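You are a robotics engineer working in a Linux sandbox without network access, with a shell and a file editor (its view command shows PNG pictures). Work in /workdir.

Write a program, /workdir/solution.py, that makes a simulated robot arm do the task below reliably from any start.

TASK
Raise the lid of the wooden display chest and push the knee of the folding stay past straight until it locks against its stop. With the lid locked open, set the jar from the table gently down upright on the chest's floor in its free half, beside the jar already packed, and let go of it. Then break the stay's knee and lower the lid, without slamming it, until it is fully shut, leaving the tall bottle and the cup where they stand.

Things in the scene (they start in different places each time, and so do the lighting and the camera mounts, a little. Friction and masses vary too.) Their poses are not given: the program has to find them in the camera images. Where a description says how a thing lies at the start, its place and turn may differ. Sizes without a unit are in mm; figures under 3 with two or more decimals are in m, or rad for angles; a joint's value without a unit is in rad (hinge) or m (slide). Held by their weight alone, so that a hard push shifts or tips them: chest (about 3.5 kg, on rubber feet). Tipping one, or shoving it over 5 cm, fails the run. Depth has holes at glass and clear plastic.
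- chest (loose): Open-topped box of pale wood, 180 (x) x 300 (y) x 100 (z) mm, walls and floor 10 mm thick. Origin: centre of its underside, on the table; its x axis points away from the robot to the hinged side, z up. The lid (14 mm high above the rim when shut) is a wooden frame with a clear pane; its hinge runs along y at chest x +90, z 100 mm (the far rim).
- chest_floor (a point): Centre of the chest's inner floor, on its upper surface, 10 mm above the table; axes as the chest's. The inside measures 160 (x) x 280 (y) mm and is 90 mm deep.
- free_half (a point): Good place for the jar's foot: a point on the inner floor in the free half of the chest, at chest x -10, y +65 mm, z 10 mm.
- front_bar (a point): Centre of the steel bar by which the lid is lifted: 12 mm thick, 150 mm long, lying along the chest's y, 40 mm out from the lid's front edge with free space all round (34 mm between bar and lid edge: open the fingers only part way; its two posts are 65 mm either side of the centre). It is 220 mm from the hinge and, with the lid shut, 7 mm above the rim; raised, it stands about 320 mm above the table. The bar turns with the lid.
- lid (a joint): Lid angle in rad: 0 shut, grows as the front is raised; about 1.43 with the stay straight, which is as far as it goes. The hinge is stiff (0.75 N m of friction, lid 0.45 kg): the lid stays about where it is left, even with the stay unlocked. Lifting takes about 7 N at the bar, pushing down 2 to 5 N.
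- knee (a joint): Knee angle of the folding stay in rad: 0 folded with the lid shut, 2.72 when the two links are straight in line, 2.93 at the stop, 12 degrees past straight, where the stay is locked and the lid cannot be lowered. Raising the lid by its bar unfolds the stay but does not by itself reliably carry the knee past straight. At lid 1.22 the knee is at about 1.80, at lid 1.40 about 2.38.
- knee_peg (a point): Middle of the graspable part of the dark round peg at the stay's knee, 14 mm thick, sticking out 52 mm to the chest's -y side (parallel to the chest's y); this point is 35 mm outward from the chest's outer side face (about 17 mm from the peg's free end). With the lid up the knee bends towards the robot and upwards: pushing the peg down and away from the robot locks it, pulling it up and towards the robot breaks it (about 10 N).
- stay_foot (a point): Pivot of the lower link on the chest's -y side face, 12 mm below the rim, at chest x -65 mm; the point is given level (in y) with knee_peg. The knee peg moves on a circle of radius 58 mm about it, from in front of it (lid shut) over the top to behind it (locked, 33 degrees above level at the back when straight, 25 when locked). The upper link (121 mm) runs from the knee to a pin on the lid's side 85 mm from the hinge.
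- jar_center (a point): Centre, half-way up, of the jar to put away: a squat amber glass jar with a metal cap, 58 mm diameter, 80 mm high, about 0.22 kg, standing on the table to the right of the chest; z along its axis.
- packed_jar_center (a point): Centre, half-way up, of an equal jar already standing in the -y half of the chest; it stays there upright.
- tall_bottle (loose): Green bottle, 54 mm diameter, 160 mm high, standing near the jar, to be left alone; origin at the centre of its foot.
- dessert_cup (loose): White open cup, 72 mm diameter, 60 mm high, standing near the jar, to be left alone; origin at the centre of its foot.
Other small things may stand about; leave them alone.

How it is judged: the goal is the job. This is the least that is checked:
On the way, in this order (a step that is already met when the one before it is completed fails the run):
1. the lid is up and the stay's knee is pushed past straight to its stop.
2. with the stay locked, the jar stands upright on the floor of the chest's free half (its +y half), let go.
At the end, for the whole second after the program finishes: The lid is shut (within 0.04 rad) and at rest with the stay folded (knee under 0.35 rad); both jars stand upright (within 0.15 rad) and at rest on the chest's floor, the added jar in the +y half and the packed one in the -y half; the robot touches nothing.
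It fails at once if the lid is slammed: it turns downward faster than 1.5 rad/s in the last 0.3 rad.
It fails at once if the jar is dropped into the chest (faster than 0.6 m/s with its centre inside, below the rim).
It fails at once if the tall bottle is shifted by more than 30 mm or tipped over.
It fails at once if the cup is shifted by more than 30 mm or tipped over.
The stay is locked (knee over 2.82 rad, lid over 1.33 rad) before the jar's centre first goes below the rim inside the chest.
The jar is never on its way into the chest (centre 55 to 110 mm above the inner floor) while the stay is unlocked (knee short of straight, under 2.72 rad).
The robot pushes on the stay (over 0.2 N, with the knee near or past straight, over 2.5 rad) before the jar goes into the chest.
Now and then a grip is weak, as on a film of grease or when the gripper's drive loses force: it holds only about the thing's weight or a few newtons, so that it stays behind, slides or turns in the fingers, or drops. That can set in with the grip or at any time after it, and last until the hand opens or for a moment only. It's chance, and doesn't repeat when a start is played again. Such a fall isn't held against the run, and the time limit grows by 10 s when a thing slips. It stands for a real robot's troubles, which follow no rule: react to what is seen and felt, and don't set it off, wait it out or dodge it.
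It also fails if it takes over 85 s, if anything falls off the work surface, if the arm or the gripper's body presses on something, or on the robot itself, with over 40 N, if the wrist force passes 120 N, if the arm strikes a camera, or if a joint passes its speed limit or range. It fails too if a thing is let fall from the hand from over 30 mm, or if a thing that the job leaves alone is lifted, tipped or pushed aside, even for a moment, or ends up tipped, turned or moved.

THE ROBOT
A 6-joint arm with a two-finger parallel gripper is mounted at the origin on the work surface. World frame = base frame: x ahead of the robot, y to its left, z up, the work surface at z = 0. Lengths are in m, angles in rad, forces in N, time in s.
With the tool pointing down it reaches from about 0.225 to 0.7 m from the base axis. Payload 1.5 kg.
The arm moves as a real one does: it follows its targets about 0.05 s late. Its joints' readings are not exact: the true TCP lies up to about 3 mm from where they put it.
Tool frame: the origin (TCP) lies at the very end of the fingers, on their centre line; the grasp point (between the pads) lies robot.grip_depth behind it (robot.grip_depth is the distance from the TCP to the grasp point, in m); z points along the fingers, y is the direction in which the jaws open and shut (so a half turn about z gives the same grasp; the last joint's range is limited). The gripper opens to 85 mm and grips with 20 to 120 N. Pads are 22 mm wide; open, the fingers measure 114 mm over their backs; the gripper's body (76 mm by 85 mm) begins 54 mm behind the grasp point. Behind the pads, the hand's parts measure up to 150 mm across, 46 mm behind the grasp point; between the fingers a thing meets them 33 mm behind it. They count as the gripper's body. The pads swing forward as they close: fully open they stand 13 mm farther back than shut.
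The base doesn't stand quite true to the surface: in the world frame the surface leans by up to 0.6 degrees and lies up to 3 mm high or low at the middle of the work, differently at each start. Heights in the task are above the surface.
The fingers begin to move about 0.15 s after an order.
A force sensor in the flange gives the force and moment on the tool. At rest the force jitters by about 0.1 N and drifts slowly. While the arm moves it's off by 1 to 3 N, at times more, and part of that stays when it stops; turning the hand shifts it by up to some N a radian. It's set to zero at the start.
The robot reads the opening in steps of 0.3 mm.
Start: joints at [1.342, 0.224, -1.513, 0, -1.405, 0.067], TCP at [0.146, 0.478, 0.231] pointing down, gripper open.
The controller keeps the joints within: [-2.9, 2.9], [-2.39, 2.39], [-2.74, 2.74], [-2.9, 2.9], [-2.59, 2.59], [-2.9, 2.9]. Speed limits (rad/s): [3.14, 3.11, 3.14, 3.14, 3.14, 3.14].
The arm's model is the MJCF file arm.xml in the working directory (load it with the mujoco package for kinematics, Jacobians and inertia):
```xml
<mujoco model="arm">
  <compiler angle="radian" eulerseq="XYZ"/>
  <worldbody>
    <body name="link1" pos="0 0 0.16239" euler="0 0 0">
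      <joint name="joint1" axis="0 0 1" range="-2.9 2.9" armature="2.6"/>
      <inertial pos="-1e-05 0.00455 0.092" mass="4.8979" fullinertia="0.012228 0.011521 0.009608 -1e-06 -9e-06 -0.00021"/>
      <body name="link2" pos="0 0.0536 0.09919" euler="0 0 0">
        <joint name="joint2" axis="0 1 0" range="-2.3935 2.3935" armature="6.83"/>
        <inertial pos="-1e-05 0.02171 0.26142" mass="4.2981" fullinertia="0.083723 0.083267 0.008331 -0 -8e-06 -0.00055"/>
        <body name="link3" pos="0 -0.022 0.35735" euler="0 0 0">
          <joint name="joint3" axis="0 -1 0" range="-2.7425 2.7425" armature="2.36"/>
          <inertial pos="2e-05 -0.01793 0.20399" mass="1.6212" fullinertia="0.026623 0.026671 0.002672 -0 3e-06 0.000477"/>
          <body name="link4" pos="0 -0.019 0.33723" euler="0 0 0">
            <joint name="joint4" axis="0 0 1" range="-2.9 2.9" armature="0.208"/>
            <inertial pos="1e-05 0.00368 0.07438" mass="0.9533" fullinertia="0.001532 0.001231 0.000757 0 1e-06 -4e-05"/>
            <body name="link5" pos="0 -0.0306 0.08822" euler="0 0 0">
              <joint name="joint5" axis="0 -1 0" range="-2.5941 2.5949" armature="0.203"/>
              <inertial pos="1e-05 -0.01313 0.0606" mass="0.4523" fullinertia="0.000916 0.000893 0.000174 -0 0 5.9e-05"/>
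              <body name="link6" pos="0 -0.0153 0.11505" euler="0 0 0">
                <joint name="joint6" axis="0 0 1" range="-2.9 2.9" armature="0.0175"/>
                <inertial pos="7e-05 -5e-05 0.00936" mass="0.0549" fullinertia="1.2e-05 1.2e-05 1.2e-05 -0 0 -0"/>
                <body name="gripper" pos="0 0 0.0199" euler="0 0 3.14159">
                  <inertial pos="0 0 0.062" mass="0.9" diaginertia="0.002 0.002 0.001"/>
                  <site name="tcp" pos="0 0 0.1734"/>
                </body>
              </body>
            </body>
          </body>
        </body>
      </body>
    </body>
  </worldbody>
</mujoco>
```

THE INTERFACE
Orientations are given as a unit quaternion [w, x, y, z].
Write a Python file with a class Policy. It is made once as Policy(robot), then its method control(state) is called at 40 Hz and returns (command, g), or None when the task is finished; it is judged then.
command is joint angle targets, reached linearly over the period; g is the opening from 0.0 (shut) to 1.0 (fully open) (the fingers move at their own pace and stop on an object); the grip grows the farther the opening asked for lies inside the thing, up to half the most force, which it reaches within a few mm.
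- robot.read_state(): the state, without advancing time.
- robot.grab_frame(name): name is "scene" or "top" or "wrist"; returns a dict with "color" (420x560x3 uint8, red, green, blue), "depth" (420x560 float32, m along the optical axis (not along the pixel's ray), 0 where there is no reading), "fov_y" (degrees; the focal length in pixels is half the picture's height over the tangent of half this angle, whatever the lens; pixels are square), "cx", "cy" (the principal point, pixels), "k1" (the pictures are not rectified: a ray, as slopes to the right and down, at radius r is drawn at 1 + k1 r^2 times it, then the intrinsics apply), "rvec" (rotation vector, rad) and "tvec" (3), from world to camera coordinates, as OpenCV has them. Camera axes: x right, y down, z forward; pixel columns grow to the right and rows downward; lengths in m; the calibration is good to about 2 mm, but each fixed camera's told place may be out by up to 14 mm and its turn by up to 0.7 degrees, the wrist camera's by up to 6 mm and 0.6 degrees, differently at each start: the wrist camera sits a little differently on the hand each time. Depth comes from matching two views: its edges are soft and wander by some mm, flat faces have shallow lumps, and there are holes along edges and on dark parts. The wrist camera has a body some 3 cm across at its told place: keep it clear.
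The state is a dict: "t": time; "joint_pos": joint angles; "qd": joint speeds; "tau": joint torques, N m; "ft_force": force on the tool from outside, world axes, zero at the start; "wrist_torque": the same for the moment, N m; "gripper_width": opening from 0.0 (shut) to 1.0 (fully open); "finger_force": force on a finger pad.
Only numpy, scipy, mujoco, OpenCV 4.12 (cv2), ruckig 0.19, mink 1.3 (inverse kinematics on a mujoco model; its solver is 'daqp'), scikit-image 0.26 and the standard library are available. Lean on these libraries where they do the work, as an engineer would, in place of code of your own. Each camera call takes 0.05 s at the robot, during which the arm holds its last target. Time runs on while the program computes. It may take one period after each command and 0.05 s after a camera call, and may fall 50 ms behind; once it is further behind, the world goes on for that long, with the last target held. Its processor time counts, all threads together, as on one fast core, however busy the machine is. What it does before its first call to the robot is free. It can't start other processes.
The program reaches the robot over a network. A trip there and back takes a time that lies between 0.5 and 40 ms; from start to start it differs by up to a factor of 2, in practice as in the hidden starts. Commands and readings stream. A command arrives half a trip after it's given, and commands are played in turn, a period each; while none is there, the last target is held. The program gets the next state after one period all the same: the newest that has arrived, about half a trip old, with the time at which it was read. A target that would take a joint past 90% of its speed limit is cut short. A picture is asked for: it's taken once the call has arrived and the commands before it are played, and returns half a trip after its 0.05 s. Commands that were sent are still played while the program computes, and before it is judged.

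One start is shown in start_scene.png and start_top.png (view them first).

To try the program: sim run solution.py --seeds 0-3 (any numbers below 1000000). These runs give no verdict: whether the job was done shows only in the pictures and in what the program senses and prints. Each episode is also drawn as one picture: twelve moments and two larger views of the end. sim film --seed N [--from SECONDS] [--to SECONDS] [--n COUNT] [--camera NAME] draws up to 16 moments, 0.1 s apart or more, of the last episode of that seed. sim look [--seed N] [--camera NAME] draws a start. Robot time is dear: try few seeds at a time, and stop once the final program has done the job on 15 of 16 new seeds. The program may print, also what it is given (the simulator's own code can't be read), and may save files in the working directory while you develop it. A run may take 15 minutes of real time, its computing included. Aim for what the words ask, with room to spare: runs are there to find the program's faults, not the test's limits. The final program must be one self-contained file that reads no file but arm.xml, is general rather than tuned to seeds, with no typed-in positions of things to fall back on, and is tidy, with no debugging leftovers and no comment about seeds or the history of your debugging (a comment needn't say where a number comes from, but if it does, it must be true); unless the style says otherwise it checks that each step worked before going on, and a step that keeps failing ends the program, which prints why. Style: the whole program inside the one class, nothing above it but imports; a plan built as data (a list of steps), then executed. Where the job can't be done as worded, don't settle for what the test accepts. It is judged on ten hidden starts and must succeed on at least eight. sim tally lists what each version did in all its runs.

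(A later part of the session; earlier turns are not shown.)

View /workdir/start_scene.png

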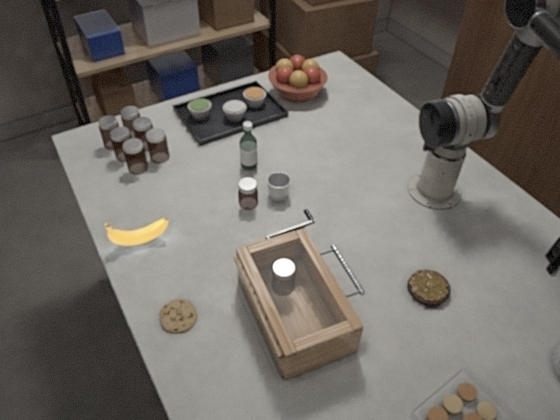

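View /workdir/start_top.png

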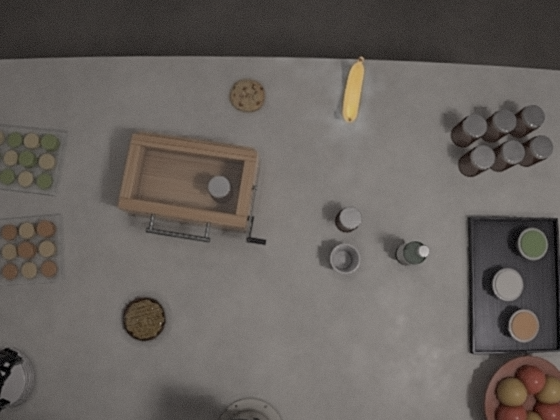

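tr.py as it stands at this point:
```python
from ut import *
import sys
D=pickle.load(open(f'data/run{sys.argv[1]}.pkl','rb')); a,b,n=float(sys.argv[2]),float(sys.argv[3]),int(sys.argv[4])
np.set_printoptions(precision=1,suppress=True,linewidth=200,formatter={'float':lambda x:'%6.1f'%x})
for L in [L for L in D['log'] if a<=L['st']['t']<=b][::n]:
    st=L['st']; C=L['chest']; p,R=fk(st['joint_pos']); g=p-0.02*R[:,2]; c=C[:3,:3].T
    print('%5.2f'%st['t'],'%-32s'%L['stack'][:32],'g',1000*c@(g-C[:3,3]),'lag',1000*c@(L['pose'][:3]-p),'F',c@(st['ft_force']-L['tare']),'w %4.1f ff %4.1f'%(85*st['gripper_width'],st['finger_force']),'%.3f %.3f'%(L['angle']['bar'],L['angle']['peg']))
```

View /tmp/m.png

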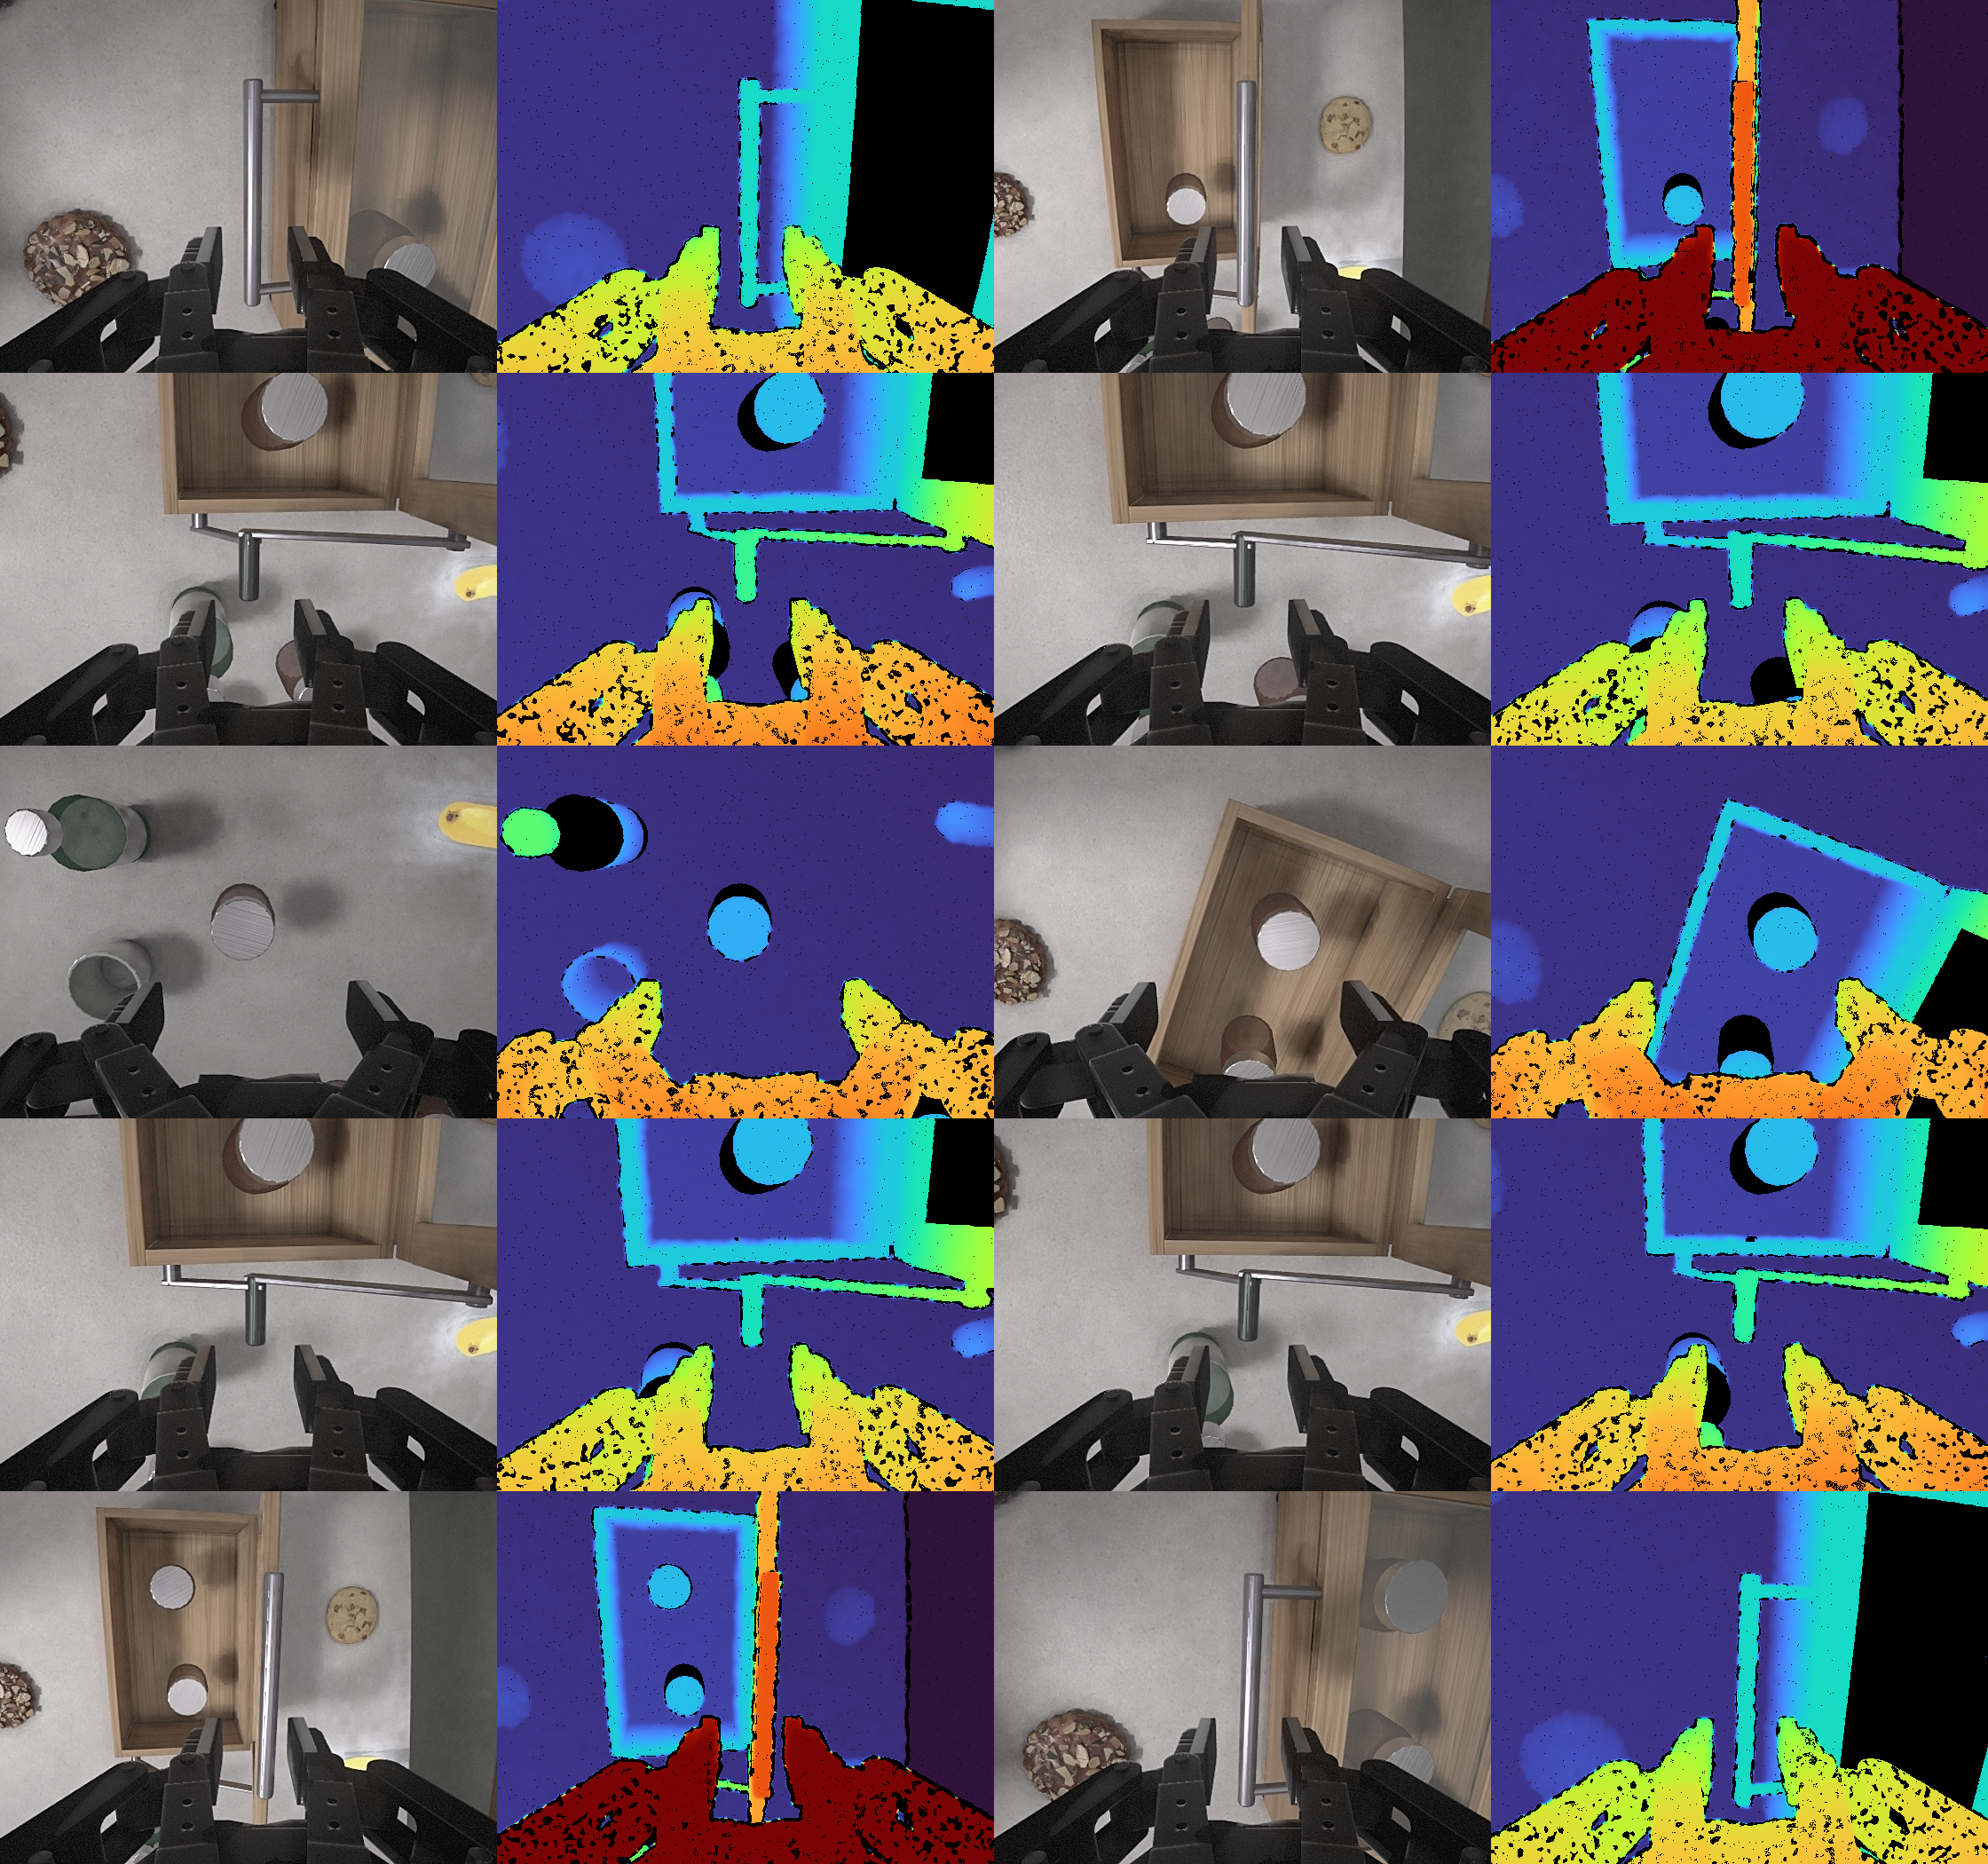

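```bash
cd /workdir; python tr.py 4 31.2 34.0 2; python tr.py 4 37.4 44 5;  python tr.py 4 20.5 27.5 5
```

```bash
cd /workdir; sim film --seed 4 --from 32 --to 34 --n 12 --camera scene
```

```text
31.21 break_stay/take_crank/move       g [ -14.5 -188.1  114.3] lag [   0.6    1.1    0.0] F [  -0.1   -0.4   -0.7] w 36.1 ff  0.0 1.330 0.476
31.26 break_stay/take_crank/grip/wait  g [ -14.6 -188.1  112.7] lag [   0.7    1.1    1.6] F [  -0.3   -0.8   -0.6] w 36.1 ff  0.0 1.330 0.476
31.31 break_stay/take_crank/grip/wait  g [ -14.6 -188.1  112.7] lag [   0.7    1.1    1.6] F [  -0.4   -0.7    0.2] w 36.1 ff  0.0 1.330 0.476
31.36 break_stay/take_crank/grip       g [ -14.6 -188.1  112.7] lag [   0.7    1.1    1.6] F [   0.3    0.1    0.4] w 36.1 ff  0.0 1.330 0.476
31.41 break_stay/take_crank/grip       g [ -14.6 -188.1  112.7] lag [   0.7    1.1    1.6] F [  -0.0    0.2    0.4] w 36.1 ff  0.0 1.330 0.476
31.46 break_stay/take_crank/grip       g [ -14.6 -188.1  112.7] lag [   0.7    1.1    1.6] F [  -0.3   -0.0    0.2] w 36.1 ff  0.0 1.330 0.476
31.51 break_stay/take_crank/grip       g [ -14.6 -188.1  112.7] lag [   0.7    1.1    1.6] F [  -0.3   -0.1    0.3] w 36.1 ff  0.0 1.330 0.476
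31.56 break_stay/take_crank/grip       g [ -14.6 -188.1  112.7] lag [   0.7    1.1    1.6] F [  -0.6   -0.2    0.2] w 32.8 ff  0.0 1.330 0.476
31.61 break_stay/take_crank/grip       g [ -14.6 -188.1  112.7] lag [   0.7    1.1    1.6] F [  -0.1    0.1   -0.1] w 29.6 ff  0.0 1.330 0.476
31.66 break_stay/take_crank/grip       g [ -14.6 -187.9  112.7] lag [   0.6    0.9    1.6] F [  -0.6   -0.1    0.3] w 26.0 ff  0.0 1.330 0.476
31.71 break_stay/take_crank/grip       g [ -14.5 -187.7  112.7] lag [   0.6    0.7    1.6] F [  -0.4    0.3    0.2] w 22.4 ff  0.0 1.330 0.476
31.76 break_stay/take_crank/grip       g [ -14.5 -187.4  112.7] lag [   0.6    0.4    1.6] F [  -0.2    0.2   -0.2] w 18.9 ff  0.0 1.330 0.476
31.81 break_stay/take_crank/grip       g [ -14.2 -187.3  112.9] lag [   0.3    0.3    1.5] F [   3.8   -0.5    1.8] w 15.6 ff  1.9 1.330 0.476
31.86 break_stay/take_crank/grip       g [ -13.4 -187.3  113.2] lag [  -0.4    0.3    1.1] F [   2.5   -1.6    0.3] w 12.6 ff 43.3 1.330 0.476
31.91 break_stay/take_crank/grip       g [ -13.4 -187.3  113.4] lag [  -0.4    0.3    1.0] F [   0.3   -1.6   -1.3] w 12.3 ff 58.3 1.330 0.476
31.96 break_stay/take_crank/grip       g [ -13.4 -187.3  113.4] lag [  -0.4    0.3    0.9] F [   0.6   -1.3   -1.2] w 12.3 ff 58.3 1.330 0.476
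32.01 break_stay/take_crank/grip       g [ -13.4 -187.3  113.4] lag [  -0.4    0.3    1.0] F [   0.3   -1.6   -1.5] w 12.3 ff 58.3 1.330 0.476
32.06 break_stay/take_crank/grip       g [ -13.4 -187.3  113.4] lag [  -0.4    0.3    1.0] F [   0.4   -1.5   -1.7] w 12.3 ff 58.3 1.330 0.476
32.11 break_stay/take_crank/grip       g [ -13.4 -187.3  113.4] lag [  -0.4    0.3    0.9] F [   0.5   -1.6   -1.8] w 12.3 ff 58.3 1.330 0.476
32.16 break_stay/turn_crank            g [ -13.5 -187.3  113.6] lag [  -0.4    0.3    0.8] F [   0.2   -1.4   -3.2] w 12.3 ff 58.3 1.330 0.477
32.21 break_stay/turn_crank            g [ -13.6 -187.3  113.7] lag [  -0.4    0.3    0.9] F [   0.8   -1.6   -3.2] w 12.3 ff 58.3 1.330 0.482
32.26 break_stay/turn_crank            g [ -13.7 -187.3  113.9] lag [  -0.7    0.2    1.4] F [   1.3   -1.9   -4.1] w 12.3 ff 58.3 1.330 0.495
32.31 break_stay/turn_crank            g [ -13.8 -187.3  114.2] lag [  -1.2    0.2    2.2] F [   1.8   -2.1   -6.2] w 12.3 ff 58.3 1.330 0.516
32.36 break_stay/turn_crank            g [ -14.1 -187.2  114.9] lag [  -1.6    0.2    2.8] F [   1.9   -2.5   -8.9] w 12.3 ff 58.3 1.330 0.542
32.41 break_stay/turn_crank            g [ -14.6 -187.2  116.0] lag [  -2.0    0.0    2.8] F [   1.9   -3.5  -11.6] w 12.3 ff 58.3 1.330 0.568
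32.46 break_stay/turn_crank            g [ -15.3 -187.1  117.2] lag [  -2.3   -0.1    2.8] F [   2.6   -4.1  -14.3] w 12.3 ff 58.2 1.330 0.593
32.51 break_stay/turn_crank            g [ -16.4 -186.9  118.3] lag [  -2.2   -0.4    2.8] F [  -0.0   -1.4  -11.5] w 12.3 ff 58.5 1.330 0.619
32.56 break_stay/turn_crank            g [ -17.2 -186.9  119.8] lag [  -2.4   -0.6    2.4] F [   2.5   -3.5  -13.1] w 12.3 ff 58.2 1.330 0.645
32.61 break_stay/turn_crank            g [ -18.3 -186.8  121.2] lag [  -2.4   -0.8    2.1] F [   0.4   -3.4  -10.1] w 12.3 ff 58.4 1.330 0.671
32.66 break_stay/turn_crank            g [ -19.1 -186.7  122.6] lag [  -2.6   -1.0    1.8] F [   2.7   -4.2  -12.5] w 12.3 ff 58.2 1.330 0.697
32.71 break_stay/turn_crank            g [ -20.2 -186.5  123.7] lag [  -2.7   -1.2    1.7] F [   1.3   -1.3  -10.5] w 12.3 ff 58.6 1.330 0.723
32.76 break_stay/turn_crank            g [ -21.1 -186.5  125.0] lag [  -2.9   -1.3    1.5] F [   4.2   -3.2  -11.7] w 12.3 ff 58.2 1.330 0.749
32.81 break_stay/turn_crank            g [ -22.2 -186.3  125.9] lag [  -3.0   -1.7    1.5] F [   3.3   -1.5  -15.2] w 12.0 ff 58.2 1.330 0.775
32.86 break_stay/turn_crank            g [ -24.0 -185.9  126.4] lag [  -2.4   -2.1    1.9] F [   2.2   -1.9  -10.1] w 12.0 ff 58.6 1.330 0.800
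32.91 break_stay/turn_crank            g [ -24.8 -185.8  127.6] lag [  -2.9   -2.3    1.6] F [   3.0   -3.7  -13.3] w 12.0 ff 58.3 1.330 0.826
32.96 break_stay/turn_crank            g [ -26.0 -185.7  128.4] lag [  -3.0   -2.5    1.5] F [   3.8   -0.5  -15.6] w 12.0 ff 58.2 1.330 0.852
33.01 break_stay/turn_crank            g [ -27.4 -185.6  129.2] lag [  -2.8   -2.5    1.5] F [   5.7    1.6  -10.5] w 12.0 ff 58.5 1.330 0.878
33.06 break_stay/turn_crank            g [ -28.3 -185.6  130.3] lag [  -3.3   -2.5    1.2] F [   5.6    2.0  -14.8] w 12.0 ff 58.2 1.330 0.904
33.11 break_stay/turn_crank            g [ -29.9 -185.7  130.9] lag [  -3.0   -2.4    1.3] F [   4.2    0.9  -10.0] w 12.0 ff 58.7 1.330 0.930
33.16 break_stay/turn_crank            g [ -30.9 -185.7  132.0] lag [  -3.3   -2.3    1.0] F [   5.9    3.6  -13.1] w 12.0 ff 58.3 1.330 0.956
33.21 break_stay/turn_crank            g [ -32.2 -185.7  132.6] lag [  -3.4   -2.2    0.9] F [   5.2    2.1  -15.9] w 12.0 ff 58.3 1.330 0.981
33.26 break_stay/turn_crank            g [ -34.4 -185.7  132.7] lag [  -2.7   -2.1    1.2] F [   3.5    0.5  -16.6] w 12.0 ff 58.6 1.330 1.007
33.31 break_stay/turn_crank            g [ -36.2 -185.8  133.0] lag [  -2.1   -2.0    1.3] F [   6.1    1.8   -9.3] w 12.0 ff 59.0 1.330 1.028
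33.36 break_stay/turn_crank            g [ -37.2 -185.8  134.1] lag [  -1.9   -1.9    0.4] F [   6.7    4.4  -13.4] w 12.0 ff 58.6 1.330 1.042
33.41 break_stay/turn_crank            g [ -38.4 -185.8  134.6] lag [  -1.2   -1.7   -0.3] F [   4.4    1.7  -16.6] w 12.0 ff 58.5 1.330 1.046
33.46 break_stay/turn_crank            g [ -39.5 -185.9  134.5] lag [  -0.3   -1.6   -0.6] F [   4.6    1.7  -14.6] w 12.0 ff 59.0 1.330 1.047
33.51 break_stay/let_go/wait           g [ -40.1 -185.9  134.5] lag [   0.3   -1.6   -0.5] F [   5.5    2.4  -12.6] w 12.0 ff 59.2 1.330 1.047
33.56 break_stay/let_go/wait           g [ -40.2 -186.0  134.4] lag [   0.4   -1.5   -0.5] F [   6.3    2.7  -11.9] w 12.0 ff 59.3 1.330 1.047
33.61 break_stay/let_go/wait           g [ -40.2 -186.0  134.4] lag [   0.4   -1.5   -0.5] F [   6.1    2.7  -12.0] w 12.0 ff 59.3 1.330 1.047
33.66 break_stay/let_go/wait           g [ -40.2 -186.0  134.4] lag [   0.4   -1.5   -0.5] F [   6.3    2.9  -11.7] w 12.0 ff 59.3 1.330 1.047
33.71 break_stay/let_go/wait           g [ -40.2 -186.2  134.7] lag [   0.4   -1.3   -0.7] F [   0.1    0.1   -0.3] w 18.1 ff  0.0 1.330 1.047
33.76 break_stay/let_go/wait           g [ -40.2 -186.4  134.9] lag [   0.4   -1.1   -0.9] F [   0.1    0.2   -0.3] w 25.5 ff  0.0 1.330 1.047
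33.81 break_stay/let_go/wait           g [ -40.2 -186.6  134.9] lag [   0.4   -0.9   -1.0] F [   0.2    0.5   -0.0] w 32.8 ff  0.0 1.330 1.047
33.86 break_stay/let_go/wait           g [ -40.2 -186.8  134.9] lag [   0.4   -0.7   -1.0] F [   0.3    0.6   -0.3] w 35.9 ff  0.0 1.330 1.047
33.91 break_stay/let_go/move           g [ -40.2 -186.9  134.9] lag [   0.4   -0.7   -0.8] F [   0.1    0.2   -0.5] w 36.1 ff  0.0 1.330 1.047
33.96 break_stay/let_go/move           g [ -40.3 -186.9  134.9] lag [   0.2   -0.6    0.6] F [   0.2    0.2   -0.5] w 36.1 ff  0.0 1.330 1.047
37.42 shut_lid/take_crank/move         g [  51.0    2.0  333.9] lag [   2.5   -1.9  -10.8] F [  -0.2    1.3    1.0] w 30.1 ff  0.0 1.377 1.069
37.54 shut_lid/take_crank/move         g [  53.6    0.8  320.2] lag [   1.0   -0.8   -3.3] F [   0.4    1.3   -0.4] w 30.1 ff  0.0 1.377 1.069
37.67 shut_lid/take_crank/grip/wait    g [  54.1   -0.0  315.7] lag [   0.5    0.1    1.2] F [  -0.0    0.8   -0.0] w 30.1 ff  0.0 1.377 1.069
37.79 shut_lid/take_crank/grip         g [  54.2   -0.3  315.7] lag [   0.4    0.4    1.2] F [   0.1   -0.1   -0.2] w 30.1 ff  0.0 1.377 1.069
37.92 shut_lid/take_crank/grip         g [  54.2   -0.5  315.7] lag [   0.4    0.5    1.2] F [  -0.2   -0.0   -0.3] w 28.7 ff  0.0 1.377 1.069
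38.04 shut_lid/take_crank/grip         g [  54.2   -0.5  315.7] lag [   0.4    0.6    1.2] F [  -0.1    0.1   -0.1] w 20.0 ff  0.0 1.377 1.069
38.17 shut_lid/take_crank/grip         g [  54.9   -0.5  315.9] lag [  -0.3    0.5    1.0] F [   1.4   -0.9    2.0] w 11.5 ff 17.1 1.377 1.069
38.29 shut_lid/take_crank/grip         g [  55.0   -0.5  315.9] lag [  -0.3    0.5    1.2] F [   1.6   -0.6    5.1] w 10.4 ff 58.3 1.377 1.069
38.42 shut_lid/take_crank/grip         g [  55.0   -0.5  316.0] lag [  -0.3    0.4    1.3] F [   0.0   -1.9    0.3] w 10.4 ff 58.3 1.377 1.069
38.54 shut_lid/turn_crank              g [  55.0   -0.4  316.0] lag [  -0.6    0.4    1.2] F [  -0.8   -2.5   -2.4] w 10.4 ff 58.2 1.375 1.069
38.67 shut_lid/turn_crank              g [  55.0   -0.4  316.0] lag [  -3.7    0.3    0.6] F [  -0.8   -2.7   -2.1] w 10.1 ff 58.2 1.361 1.069
38.79 shut_lid/turn_crank              g [  52.4   -0.5  315.7] lag [  -7.9    0.3   -0.8] F [   5.9    3.4   -2.6] w 10.1 ff 58.6 1.329 1.069
38.92 shut_lid/turn_crank              g [  44.9   -0.3  314.5] lag [ -11.0    0.5   -2.4] F [   6.3    6.6   -1.6] w 10.1 ff 58.4 1.279 1.069
39.04 shut_lid/turn_crank              g [  33.9    0.3  312.1] lag [ -13.0    0.3   -4.0] F [   6.7    4.6    1.4] w 10.1 ff 58.5 1.218 1.069
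39.17 shut_lid/turn_crank              g [  20.6    0.9  308.8] lag [ -12.6    0.0   -5.4] F [   6.3    4.7    2.8] w 10.1 ff 58.4 1.156 1.069
39.29 shut_lid/turn_crank              g [   7.6    1.4  304.7] lag [ -12.2   -0.3   -6.6] F [   4.2    4.4    4.7] w 10.1 ff 58.4 1.093 1.069
39.42 shut_lid/turn_crank              g [  -5.1    2.0  299.8] lag [ -12.1   -0.5   -7.5] F [   3.0    3.6    7.8] w 10.1 ff 58.2 1.031 1.069
39.54 shut_lid/turn_crank              g [ -17.5    2.4  293.3] lag [ -11.6   -0.6   -7.8] F [   2.4    4.1    7.2] w 10.1 ff 60.1 0.968 1.069
39.67 shut_lid/turn_crank              g [ -29.1    2.9  286.5] lag [ -11.4   -0.8   -8.6] F [   6.0    4.7    0.8] w 10.1 ff 60.1 0.906 1.069
39.79 shut_lid/turn_crank              g [ -40.8    3.3  278.5] lag [ -10.7   -0.9   -8.9] F [   1.4    5.4    7.2] w 10.1 ff 60.8 0.843 1.069
39.92 shut_lid/turn_crank              g [ -51.8    3.8  269.8] lag [ -10.0   -0.9   -9.2] F [   1.3    4.7    6.4] w 10.1 ff 61.3 0.781 1.069
40.04 shut_lid/turn_crank              g [ -61.9    4.2  260.8] lag [  -9.8   -1.0   -9.9] F [   1.7    5.4    5.4] w 10.1 ff 61.8 0.718 1.069
40.17 shut_lid/turn_crank              g [ -71.7    4.6  251.1] lag [  -9.2   -1.0  -10.4] F [   4.1    4.8    2.2] w 10.1 ff 62.0 0.656 1.069
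40.29 shut_lid/turn_crank              g [ -81.0    4.9  240.6] lag [  -8.4   -1.0  -10.6] F [  -1.1    4.1    8.2] w 10.1 ff 62.6 0.593 1.069
40.42 shut_lid/turn_crank              g [ -89.5    5.2  229.6] lag [  -7.8   -1.0  -10.9] F [  -0.3    4.9    6.2] w 10.1 ff 63.0 0.531 1.069
40.54 shut_lid/turn_crank              g [ -97.2    5.5  218.3] lag [  -7.3   -1.0  -11.3] F [  -0.1    4.5    5.2] w 10.1 ff 63.5 0.468 1.069
40.67 shut_lid/turn_crank              g [-104.6    5.8  206.4] lag [  -6.5   -0.9  -11.5] F [  -3.2    4.6    8.4] w 10.1 ff 63.8 0.406 1.069
40.79 shut_lid/turn_crank              g [-111.0    6.1  193.9] lag [  -5.7   -0.9  -11.6] F [  -3.5    3.7    6.6] w 10.1 ff 64.3 0.343 1.069
40.92 shut_lid/turn_crank              g [-116.7    6.3  181.2] lag [  -5.0   -0.8  -11.7] F [  -2.2    3.8    4.8] w 10.1 ff 64.7 0.281 1.069
41.04 shut_lid/turn_crank              g [-121.2    6.5  169.5] lag [  -4.7   -0.7  -13.0] F [  -4.3    3.3    6.7] w 10.1 ff 64.8 0.218 1.069
41.17 shut_lid/turn_crank              g [-124.9    6.6  157.8] lag [  -4.3   -0.6  -14.5] F [  -4.6    4.4    6.0] w 10.1 ff 65.4 0.157 1.069
41.29 shut_lid/turn_crank              g [-128.4    6.7  144.1] lag [  -2.8   -0.5  -11.5] F [  -2.7    2.7    4.6] w 10.1 ff 66.0 0.107 1.069
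41.42 shut_lid/turn_crank              g [-130.7    6.7  133.0] lag [  -1.6   -0.3   -7.2] F [  -4.5    2.9    5.0] w 10.1 ff 66.2 0.076 1.069
41.54 shut_lid/turn_crank              g [-131.7    6.8  126.7] lag [  -1.1   -0.2   -4.0] F [  -1.4    2.4    3.1] w 10.1 ff 66.5 0.061 1.069
41.67 shut_lid/turn_crank              g [-132.0    6.8  124.0] lag [  -0.9   -0.1   -1.6] F [  -1.9    2.7    3.3] w 10.1 ff 66.7 0.060 1.069
41.79 shut_lid/turn_crank              g [-132.1    6.8  123.5] lag [  -1.0   -0.0   -2.0] F [  -0.9    1.7    3.0] w 10.1 ff 66.9 0.056 1.069
41.92 shut_lid/turn_crank              g [-132.3    6.8  121.9] lag [  -0.9   -0.0   -2.3] F [  -0.7    1.3    3.6] w 10.1 ff 67.0 0.047 1.069
42.04 shut_lid/turn_crank              g [-132.7    6.8  119.5] lag [  -0.7    0.0   -1.8] F [  -0.0    1.0    3.5] w 10.1 ff 67.0 0.039 1.069
42.17 shut_lid/turn_crank              g [-132.9    6.8  117.5] lag [  -0.6    0.0   -1.7] F [   0.5    1.3    3.8] w 10.1 ff 67.1 0.030 1.069
42.29 shut_lid/turn_crank              g [-133.1    6.8  115.6] lag [  -0.5   -0.0   -1.6] F [   0.6    0.9    3.8] w 10.1 ff 67.1 0.022 1.069
42.42 shut_lid/turn_crank              g [-133.3    6.8  113.6] lag [  -0.4   -0.0   -1.6] F [   0.6    1.0    4.3] w 10.1 ff 67.1 0.013 1.069
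42.54 shut_lid/turn_crank              g [-133.4    6.8  111.7] lag [  -0.3   -0.0   -1.5] F [   1.3    1.1    4.3] w 10.1 ff 67.1 0.005 1.069
42.67 shut_lid/turn_crank              g [-133.6    6.8  109.8] lag [  -0.2   -0.0   -1.5] F [   0.6    0.7    5.0] w 10.1 ff 67.1 -0.004 1.069
42.79 shut_lid/turn_crank              g [-133.7    6.8  107.9] lag [  -0.1   -0.0   -1.4] F [   0.7    0.4    4.7] w 10.1 ff 67.2 -0.013 1.069
42.92 shut_lid/turn_crank              g [-133.8    6.8  106.0] lag [  -0.0   -0.0   -1.4] F [  -0.0    0.9    4.8] w 10.1 ff 67.2 -0.021 1.069
43.04 shut_lid/turn_crank              g [-133.9    6.8  104.0] lag [   0.1   -0.0   -1.3] F [   2.0    1.4    3.3] w 10.1 ff 67.7 -0.030 1.069
43.17 shut_lid/turn_crank              g [-134.0    6.8  102.0] lag [   0.2   -0.0   -1.2] F [   1.2    1.7    2.6] w 10.1 ff 67.7 -0.038 1.069
43.29 shut_lid/let_go/wait             g [-134.0    6.8  101.2] lag [   0.2    0.0   -0.7] F [  -6.9    2.7   21.4] w 10.1 ff 69.3 0.000 1.069
43.42 shut_lid/let_go/wait             g [-134.1    6.7  100.9] lag [   0.3    0.1   -0.5] F [  -0.3   -0.4    0.1] w 12.6 ff  0.1 0.000 1.069
43.54 shut_lid/let_go/wait             g [-135.3    6.2   99.3] lag [   1.5    0.7    1.1] F [   0.4   -0.5   -0.0] w 29.6 ff  0.0 0.000 1.069
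43.67 shut_lid/let_go/move             g [-135.0    6.3   99.3] lag [   1.1    0.6    1.8] F [   0.0   -0.3    0.6] w 30.1 ff  0.0 0.000 1.069
43.79 shut_lid/let_go/move             g [-135.0    6.3   99.4] lag [  -0.9    0.5   13.2] F [   0.6    0.3   -1.2] w 30.1 ff  0.0 0.000 1.069
43.92 shut_lid/let_go/move             g [-140.9    4.5  110.1] lag [   0.5    2.5   30.4] F [   0.6    0.1   -2.6] w 30.1 ff  0.0 0.000 1.069
20.51 pack_jar/pick_jar/move           g [  41.7 -336.9  138.4] lag [  -0.6   -1.4  -22.5] F [  -0.2   -0.5    0.6] w 79.9 ff  0.0 1.330 0.478
20.63 pack_jar/pick_jar/move           g [  41.8 -337.0  113.2] lag [  -0.7   -1.3  -22.4] F [  -0.7   -0.5    0.6] w 79.9 ff  0.0 1.330 0.478
20.76 pack_jar/pick_jar/move           g [  41.9 -337.0   88.3] lag [  -0.9   -1.3  -20.0] F [  -0.1   -1.0   -0.4] w 79.9 ff  0.0 1.330 0.478
20.88 pack_jar/pick_jar/move           g [  41.4 -336.8   66.8] lag [  -0.3   -1.5   -6.9] F [  -0.4   -0.3   -0.7] w 79.9 ff  0.0 1.330 0.478
21.01 pack_jar/pick_jar/grip/wait      g [  40.9 -337.3   59.8] lag [   0.2   -1.1   -0.1] F [  -0.3   -0.2   -0.3] w 79.9 ff  0.0 1.330 0.478
21.13 pack_jar/pick_jar/grip           g [  40.8 -337.8   59.8] lag [   0.3   -0.5   -0.2] F [  -0.2    0.2    0.4] w 79.9 ff  0.0 1.330 0.478
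21.26 pack_jar/pick_jar/grip           g [  40.8 -338.1   59.9] lag [   0.3   -0.3   -0.2] F [   0.0    0.2    0.3] w 79.9 ff  0.0 1.330 0.478
21.38 pack_jar/pick_jar/grip           g [  40.8 -338.1   59.8] lag [   0.3   -0.2   -0.2] F [   0.3    0.1    0.3] w 71.7 ff  0.0 1.330 0.478
21.51 pack_jar/pick_jar/grip           g [  40.8 -338.3   59.9] lag [   0.3    0.0   -0.2] F [   0.1    0.4    0.3] w 63.0 ff  0.0 1.330 0.478
21.63 pack_jar/pick_jar/grip           g [  41.1 -338.7   60.5] lag [  -0.1    0.4   -0.2] F [  -1.7    2.5   24.8] w 55.0 ff 57.7 1.330 0.478
21.76 pack_jar/pick_jar/grip           g [  41.2 -338.8   60.6] lag [  -0.3    0.9    2.1] F [  -1.5    2.3   21.0] w 55.0 ff 59.1 1.330 0.478
21.88 pack_jar/place_jar/move          g [  41.2 -338.8   60.7] lag [  -0.4    1.1    3.7] F [  -0.6    1.3   11.4] w 55.0 ff 61.0 1.330 0.478
22.01 pack_jar/place_jar/move          g [  41.2 -338.8   60.7] lag [  -0.4    1.1    9.0] F [   1.7    0.4    6.5] w 55.0 ff 61.9 1.330 0.478
22.13 pack_jar/place_jar/move          g [  37.5 -337.6   65.1] lag [   3.5   -0.2   26.7] F [  -0.3    0.1   -5.1] w 54.7 ff 63.8 1.330 0.478
22.26 pack_jar/place_jar/move          g [  37.8 -337.7   91.7] lag [   3.2   -0.1   31.0] F [   1.5    0.7   -4.0] w 54.7 ff 63.8 1.330 0.478
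22.38 pack_jar/place_jar/move          g [  39.3 -338.2  125.6] lag [   1.6    0.5   28.4] F [   3.2   -0.4   -2.8] w 54.7 ff 63.8 1.330 0.478
22.51 pack_jar/place_jar/move          g [  39.5 -338.3  157.0] lag [   1.4    0.5   28.2] F [   1.0    0.3   -3.0] w 54.7 ff 63.8 1.330 0.478
22.63 pack_jar/place_jar/move          g [  39.7 -338.4  188.2] lag [   1.2    0.6   27.9] F [   0.7   -0.4   -2.2] w 54.7 ff 63.8 1.330 0.478
22.76 pack_jar/place_jar/move          g [  40.0 -338.5  218.6] lag [  -4.1    5.6   19.2] F [  -0.5   -0.5   -0.6] w 54.7 ff 63.8 1.330 0.478
22.88 pack_jar/place_jar/move          g [  34.0 -334.8  238.5] lag [ -18.9   21.9    4.5] F [   3.5   -3.3   -0.6] w 54.7 ff 63.9 1.330 0.478
23.01 pack_jar/place_jar/move          g [   8.5 -312.1  241.1] lag [ -22.1   27.2    1.9] F [   1.2   -0.3   -2.9] w 54.7 ff 63.8 1.330 0.478
23.13 pack_jar/place_jar/move          g [ -22.5 -282.3  241.4] lag [ -19.1   24.7    1.6] F [   0.4   -0.1   -2.7] w 54.7 ff 63.8 1.330 0.478
23.26 pack_jar/place_jar/move          g [ -48.8 -255.3  242.7] lag [  -8.2   21.6   -1.2] F [  -0.7    0.2   -2.0] w 54.7 ff 63.8 1.330 0.478
23.38 pack_jar/place_jar/move          g [ -60.2 -231.5  242.1] lag [   2.5   25.4   -5.2] F [  -0.7   -1.4   -2.6] w 54.7 ff 63.8 1.330 0.478
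23.51 pack_jar/place_jar/move          g [ -58.0 -203.1  236.8] lag [   2.3   28.5   -5.6] F [   0.9   -1.1   -2.5] w 54.7 ff 63.8 1.330 0.478
23.63 pack_jar/place_jar/move          g [ -55.5 -171.0  230.2] lag [   1.9   28.1   -4.8] F [   1.1   -0.8   -3.5] w 54.7 ff 63.8 1.330 0.478
23.76 pack_jar/place_jar/move          g [ -53.1 -139.2  225.1] lag [   1.6   28.0   -5.3] F [   1.0   -1.2   -2.7] w 54.7 ff 63.8 1.330 0.478
23.88 pack_jar/place_jar/move          g [ -50.5 -107.5  222.4] lag [   1.0   27.9   -8.3] F [   1.9   -1.0   -1.4] w 54.7 ff 63.8 1.330 0.478
24.01 pack_jar/place_jar/move          g [ -48.6  -75.9  217.1] lag [   1.1   27.9   -8.7] F [   1.4   -0.0   -2.2] w 54.7 ff 63.8 1.330 0.478
24.13 pack_jar/place_jar/move          g [ -49.0  -44.7  208.4] lag [   3.7   28.4   -5.8] F [   1.9   -0.5   -2.5] w 54.7 ff 63.8 1.330 0.478
24.26 pack_jar/place_jar/move          g [ -47.0  -13.3  202.4] lag [   3.8   28.6   -5.4] F [   1.9   -0.5   -3.6] w 54.7 ff 63.8 1.330 0.478
24.38 pack_jar/place_jar/move          g [ -44.4   18.2  196.9] lag [   3.2   27.3   -5.4] F [   2.0   -0.8   -2.6] w 54.7 ff 63.8 1.330 0.478
24.51 pack_jar/place_jar/move          g [ -42.3   47.0  191.6] lag [   3.8   15.7   -4.2] F [   2.0    1.0   -3.1] w 54.7 ff 63.8 1.330 0.478
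24.63 pack_jar/place_jar/move          g [ -37.6   61.6  187.1] lag [  11.7    3.4   -8.7] F [   0.6    0.3   -2.6] w 54.7 ff 63.8 1.330 0.478
24.76 pack_jar/place_jar/move          g [ -23.2   65.4  177.3] lag [  10.8   -0.4  -16.1] F [   3.8   -0.2   -1.2] w 54.7 ff 63.8 1.330 0.478
24.88 pack_jar/place_jar/move          g [ -10.5   66.0  157.4] lag [   0.4   -1.0  -22.6] F [   1.6   -2.1   -4.1] w 54.7 ff 63.8 1.330 0.478
25.01 pack_jar/place_jar/move          g [  -6.6   67.0  132.3] lag [  -3.6   -2.0  -26.4] F [   2.6   -2.2   -1.5] w 54.7 ff 63.8 1.330 0.478
25.13 pack_jar/place_jar/move          g [  -7.9   66.5  103.8] lag [  -2.2   -1.5  -13.9] F [   3.0   -0.1   -3.5] w 54.7 ff 63.8 1.330 0.478
25.26 pack_jar/place_jar/move          g [  -8.9   66.1   89.9] lag [  -1.1   -1.1   -1.9] F [   1.9   -0.5   -3.6] w 54.7 ff 63.8 1.330 0.478
25.38 pack_jar/place_jar/settle/wait   g [  -8.9   66.0   89.1] lag [  -1.2   -1.0   -1.1] F [   2.3   -0.9   -1.9] w 54.7 ff 63.8 1.330 0.478
25.51 pack_jar/place_jar               g [  -9.2   65.2   88.6] lag [  -0.9   -0.2   -1.6] F [  -0.2   -0.1   -0.3] w 54.7 ff 63.8 1.330 0.478
25.63 pack_jar/place_jar               g [  -9.2   64.9   87.7] lag [  -0.9    0.1   -3.2] F [   0.1    0.2   -0.1] w 54.7 ff 63.8 1.330 0.478
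25.76 pack_jar/place_jar               g [  -9.2   64.8   85.5] lag [  -0.9    0.2   -3.5] F [   0.1   -0.0    0.4] w 54.7 ff 63.8 1.330 0.478
25.88 pack_jar/place_jar               g [  -9.7   65.0   82.0] lag [  -0.3    0.0   -2.5] F [   0.3   -0.2    0.1] w 54.7 ff 63.8 1.330 0.478
26.01 pack_jar/place_jar               g [  -9.9   65.0   79.1] lag [  -0.1    0.0   -2.1] F [  -0.4    0.6    0.8] w 54.7 ff 63.8 1.330 0.478
26.13 pack_jar/place_jar               g [  -9.9   65.0   76.4] lag [  -0.1    0.0   -1.9] F [  -0.3    0.6    0.2] w 54.7 ff 63.8 1.330 0.478
26.26 pack_jar/place_jar               g [  -9.9   65.0   73.9] lag [  -0.1    0.0   -1.9] F [   0.1    0.0    0.0] w 54.7 ff 63.8 1.330 0.478
26.38 pack_jar/place_jar               g [ -10.0   65.0   71.4] lag [  -0.0    0.0   -1.9] F [  -0.5    0.2   -0.5] w 54.7 ff 63.8 1.330 0.478
26.51 pack_jar/let_go/wait             g [  -9.8   65.0   70.4] lag [  -0.2    0.0   -1.4] F [  -3.0   -0.1   17.9] w 54.7 ff 65.7 1.330 0.478
26.63 pack_jar/let_go/wait             g [  -9.9   65.0   69.9] lag [  -0.2   -0.0   -0.9] F [  -1.2    0.0   -1.1] w 57.2 ff  4.6 1.330 0.478
26.76 pack_jar/let_go/wait             g [  -9.6   65.1   69.3] lag [  -0.4   -0.1   -0.3] F [  -0.1    0.2    2.3] w 74.4 ff  0.0 1.330 0.478
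26.88 pack_jar/let_go/move             g [  -9.7   65.1   69.1] lag [  -0.3   -0.1    0.5] F [  -0.4   -0.0    2.6] w 79.9 ff  0.0 1.330 0.478
27.01 pack_jar/let_go/move             g [  -9.7   65.1   69.2] lag [  -0.3   -0.1   12.0] F [  -0.3    0.4    2.2] w 79.9 ff  0.0 1.330 0.478
27.13 pack_jar/let_go/move             g [ -14.6   63.3   77.7] lag [   4.9    1.8   33.3] F [  -1.0    0.9   -0.3] w 79.9 ff  0.0 1.330 0.478
27.26 pack_jar/let_go/move             g [ -14.2   63.5  111.9] lag [   4.4    1.6   41.7] F [  -0.2    0.3    2.1] w 79.9 ff  0.0 1.330 0.478
27.38 pack_jar/let_go/move             g [ -12.6   64.0  157.4] lag [   2.7    1.0   37.3] F [   0.3    0.6    1.7] w 79.9 ff  0.0 1.330 0.478
```

```text
picture: /workdir/pics/part_0_4.png
```

View /workdir/pics/part_0_4.png

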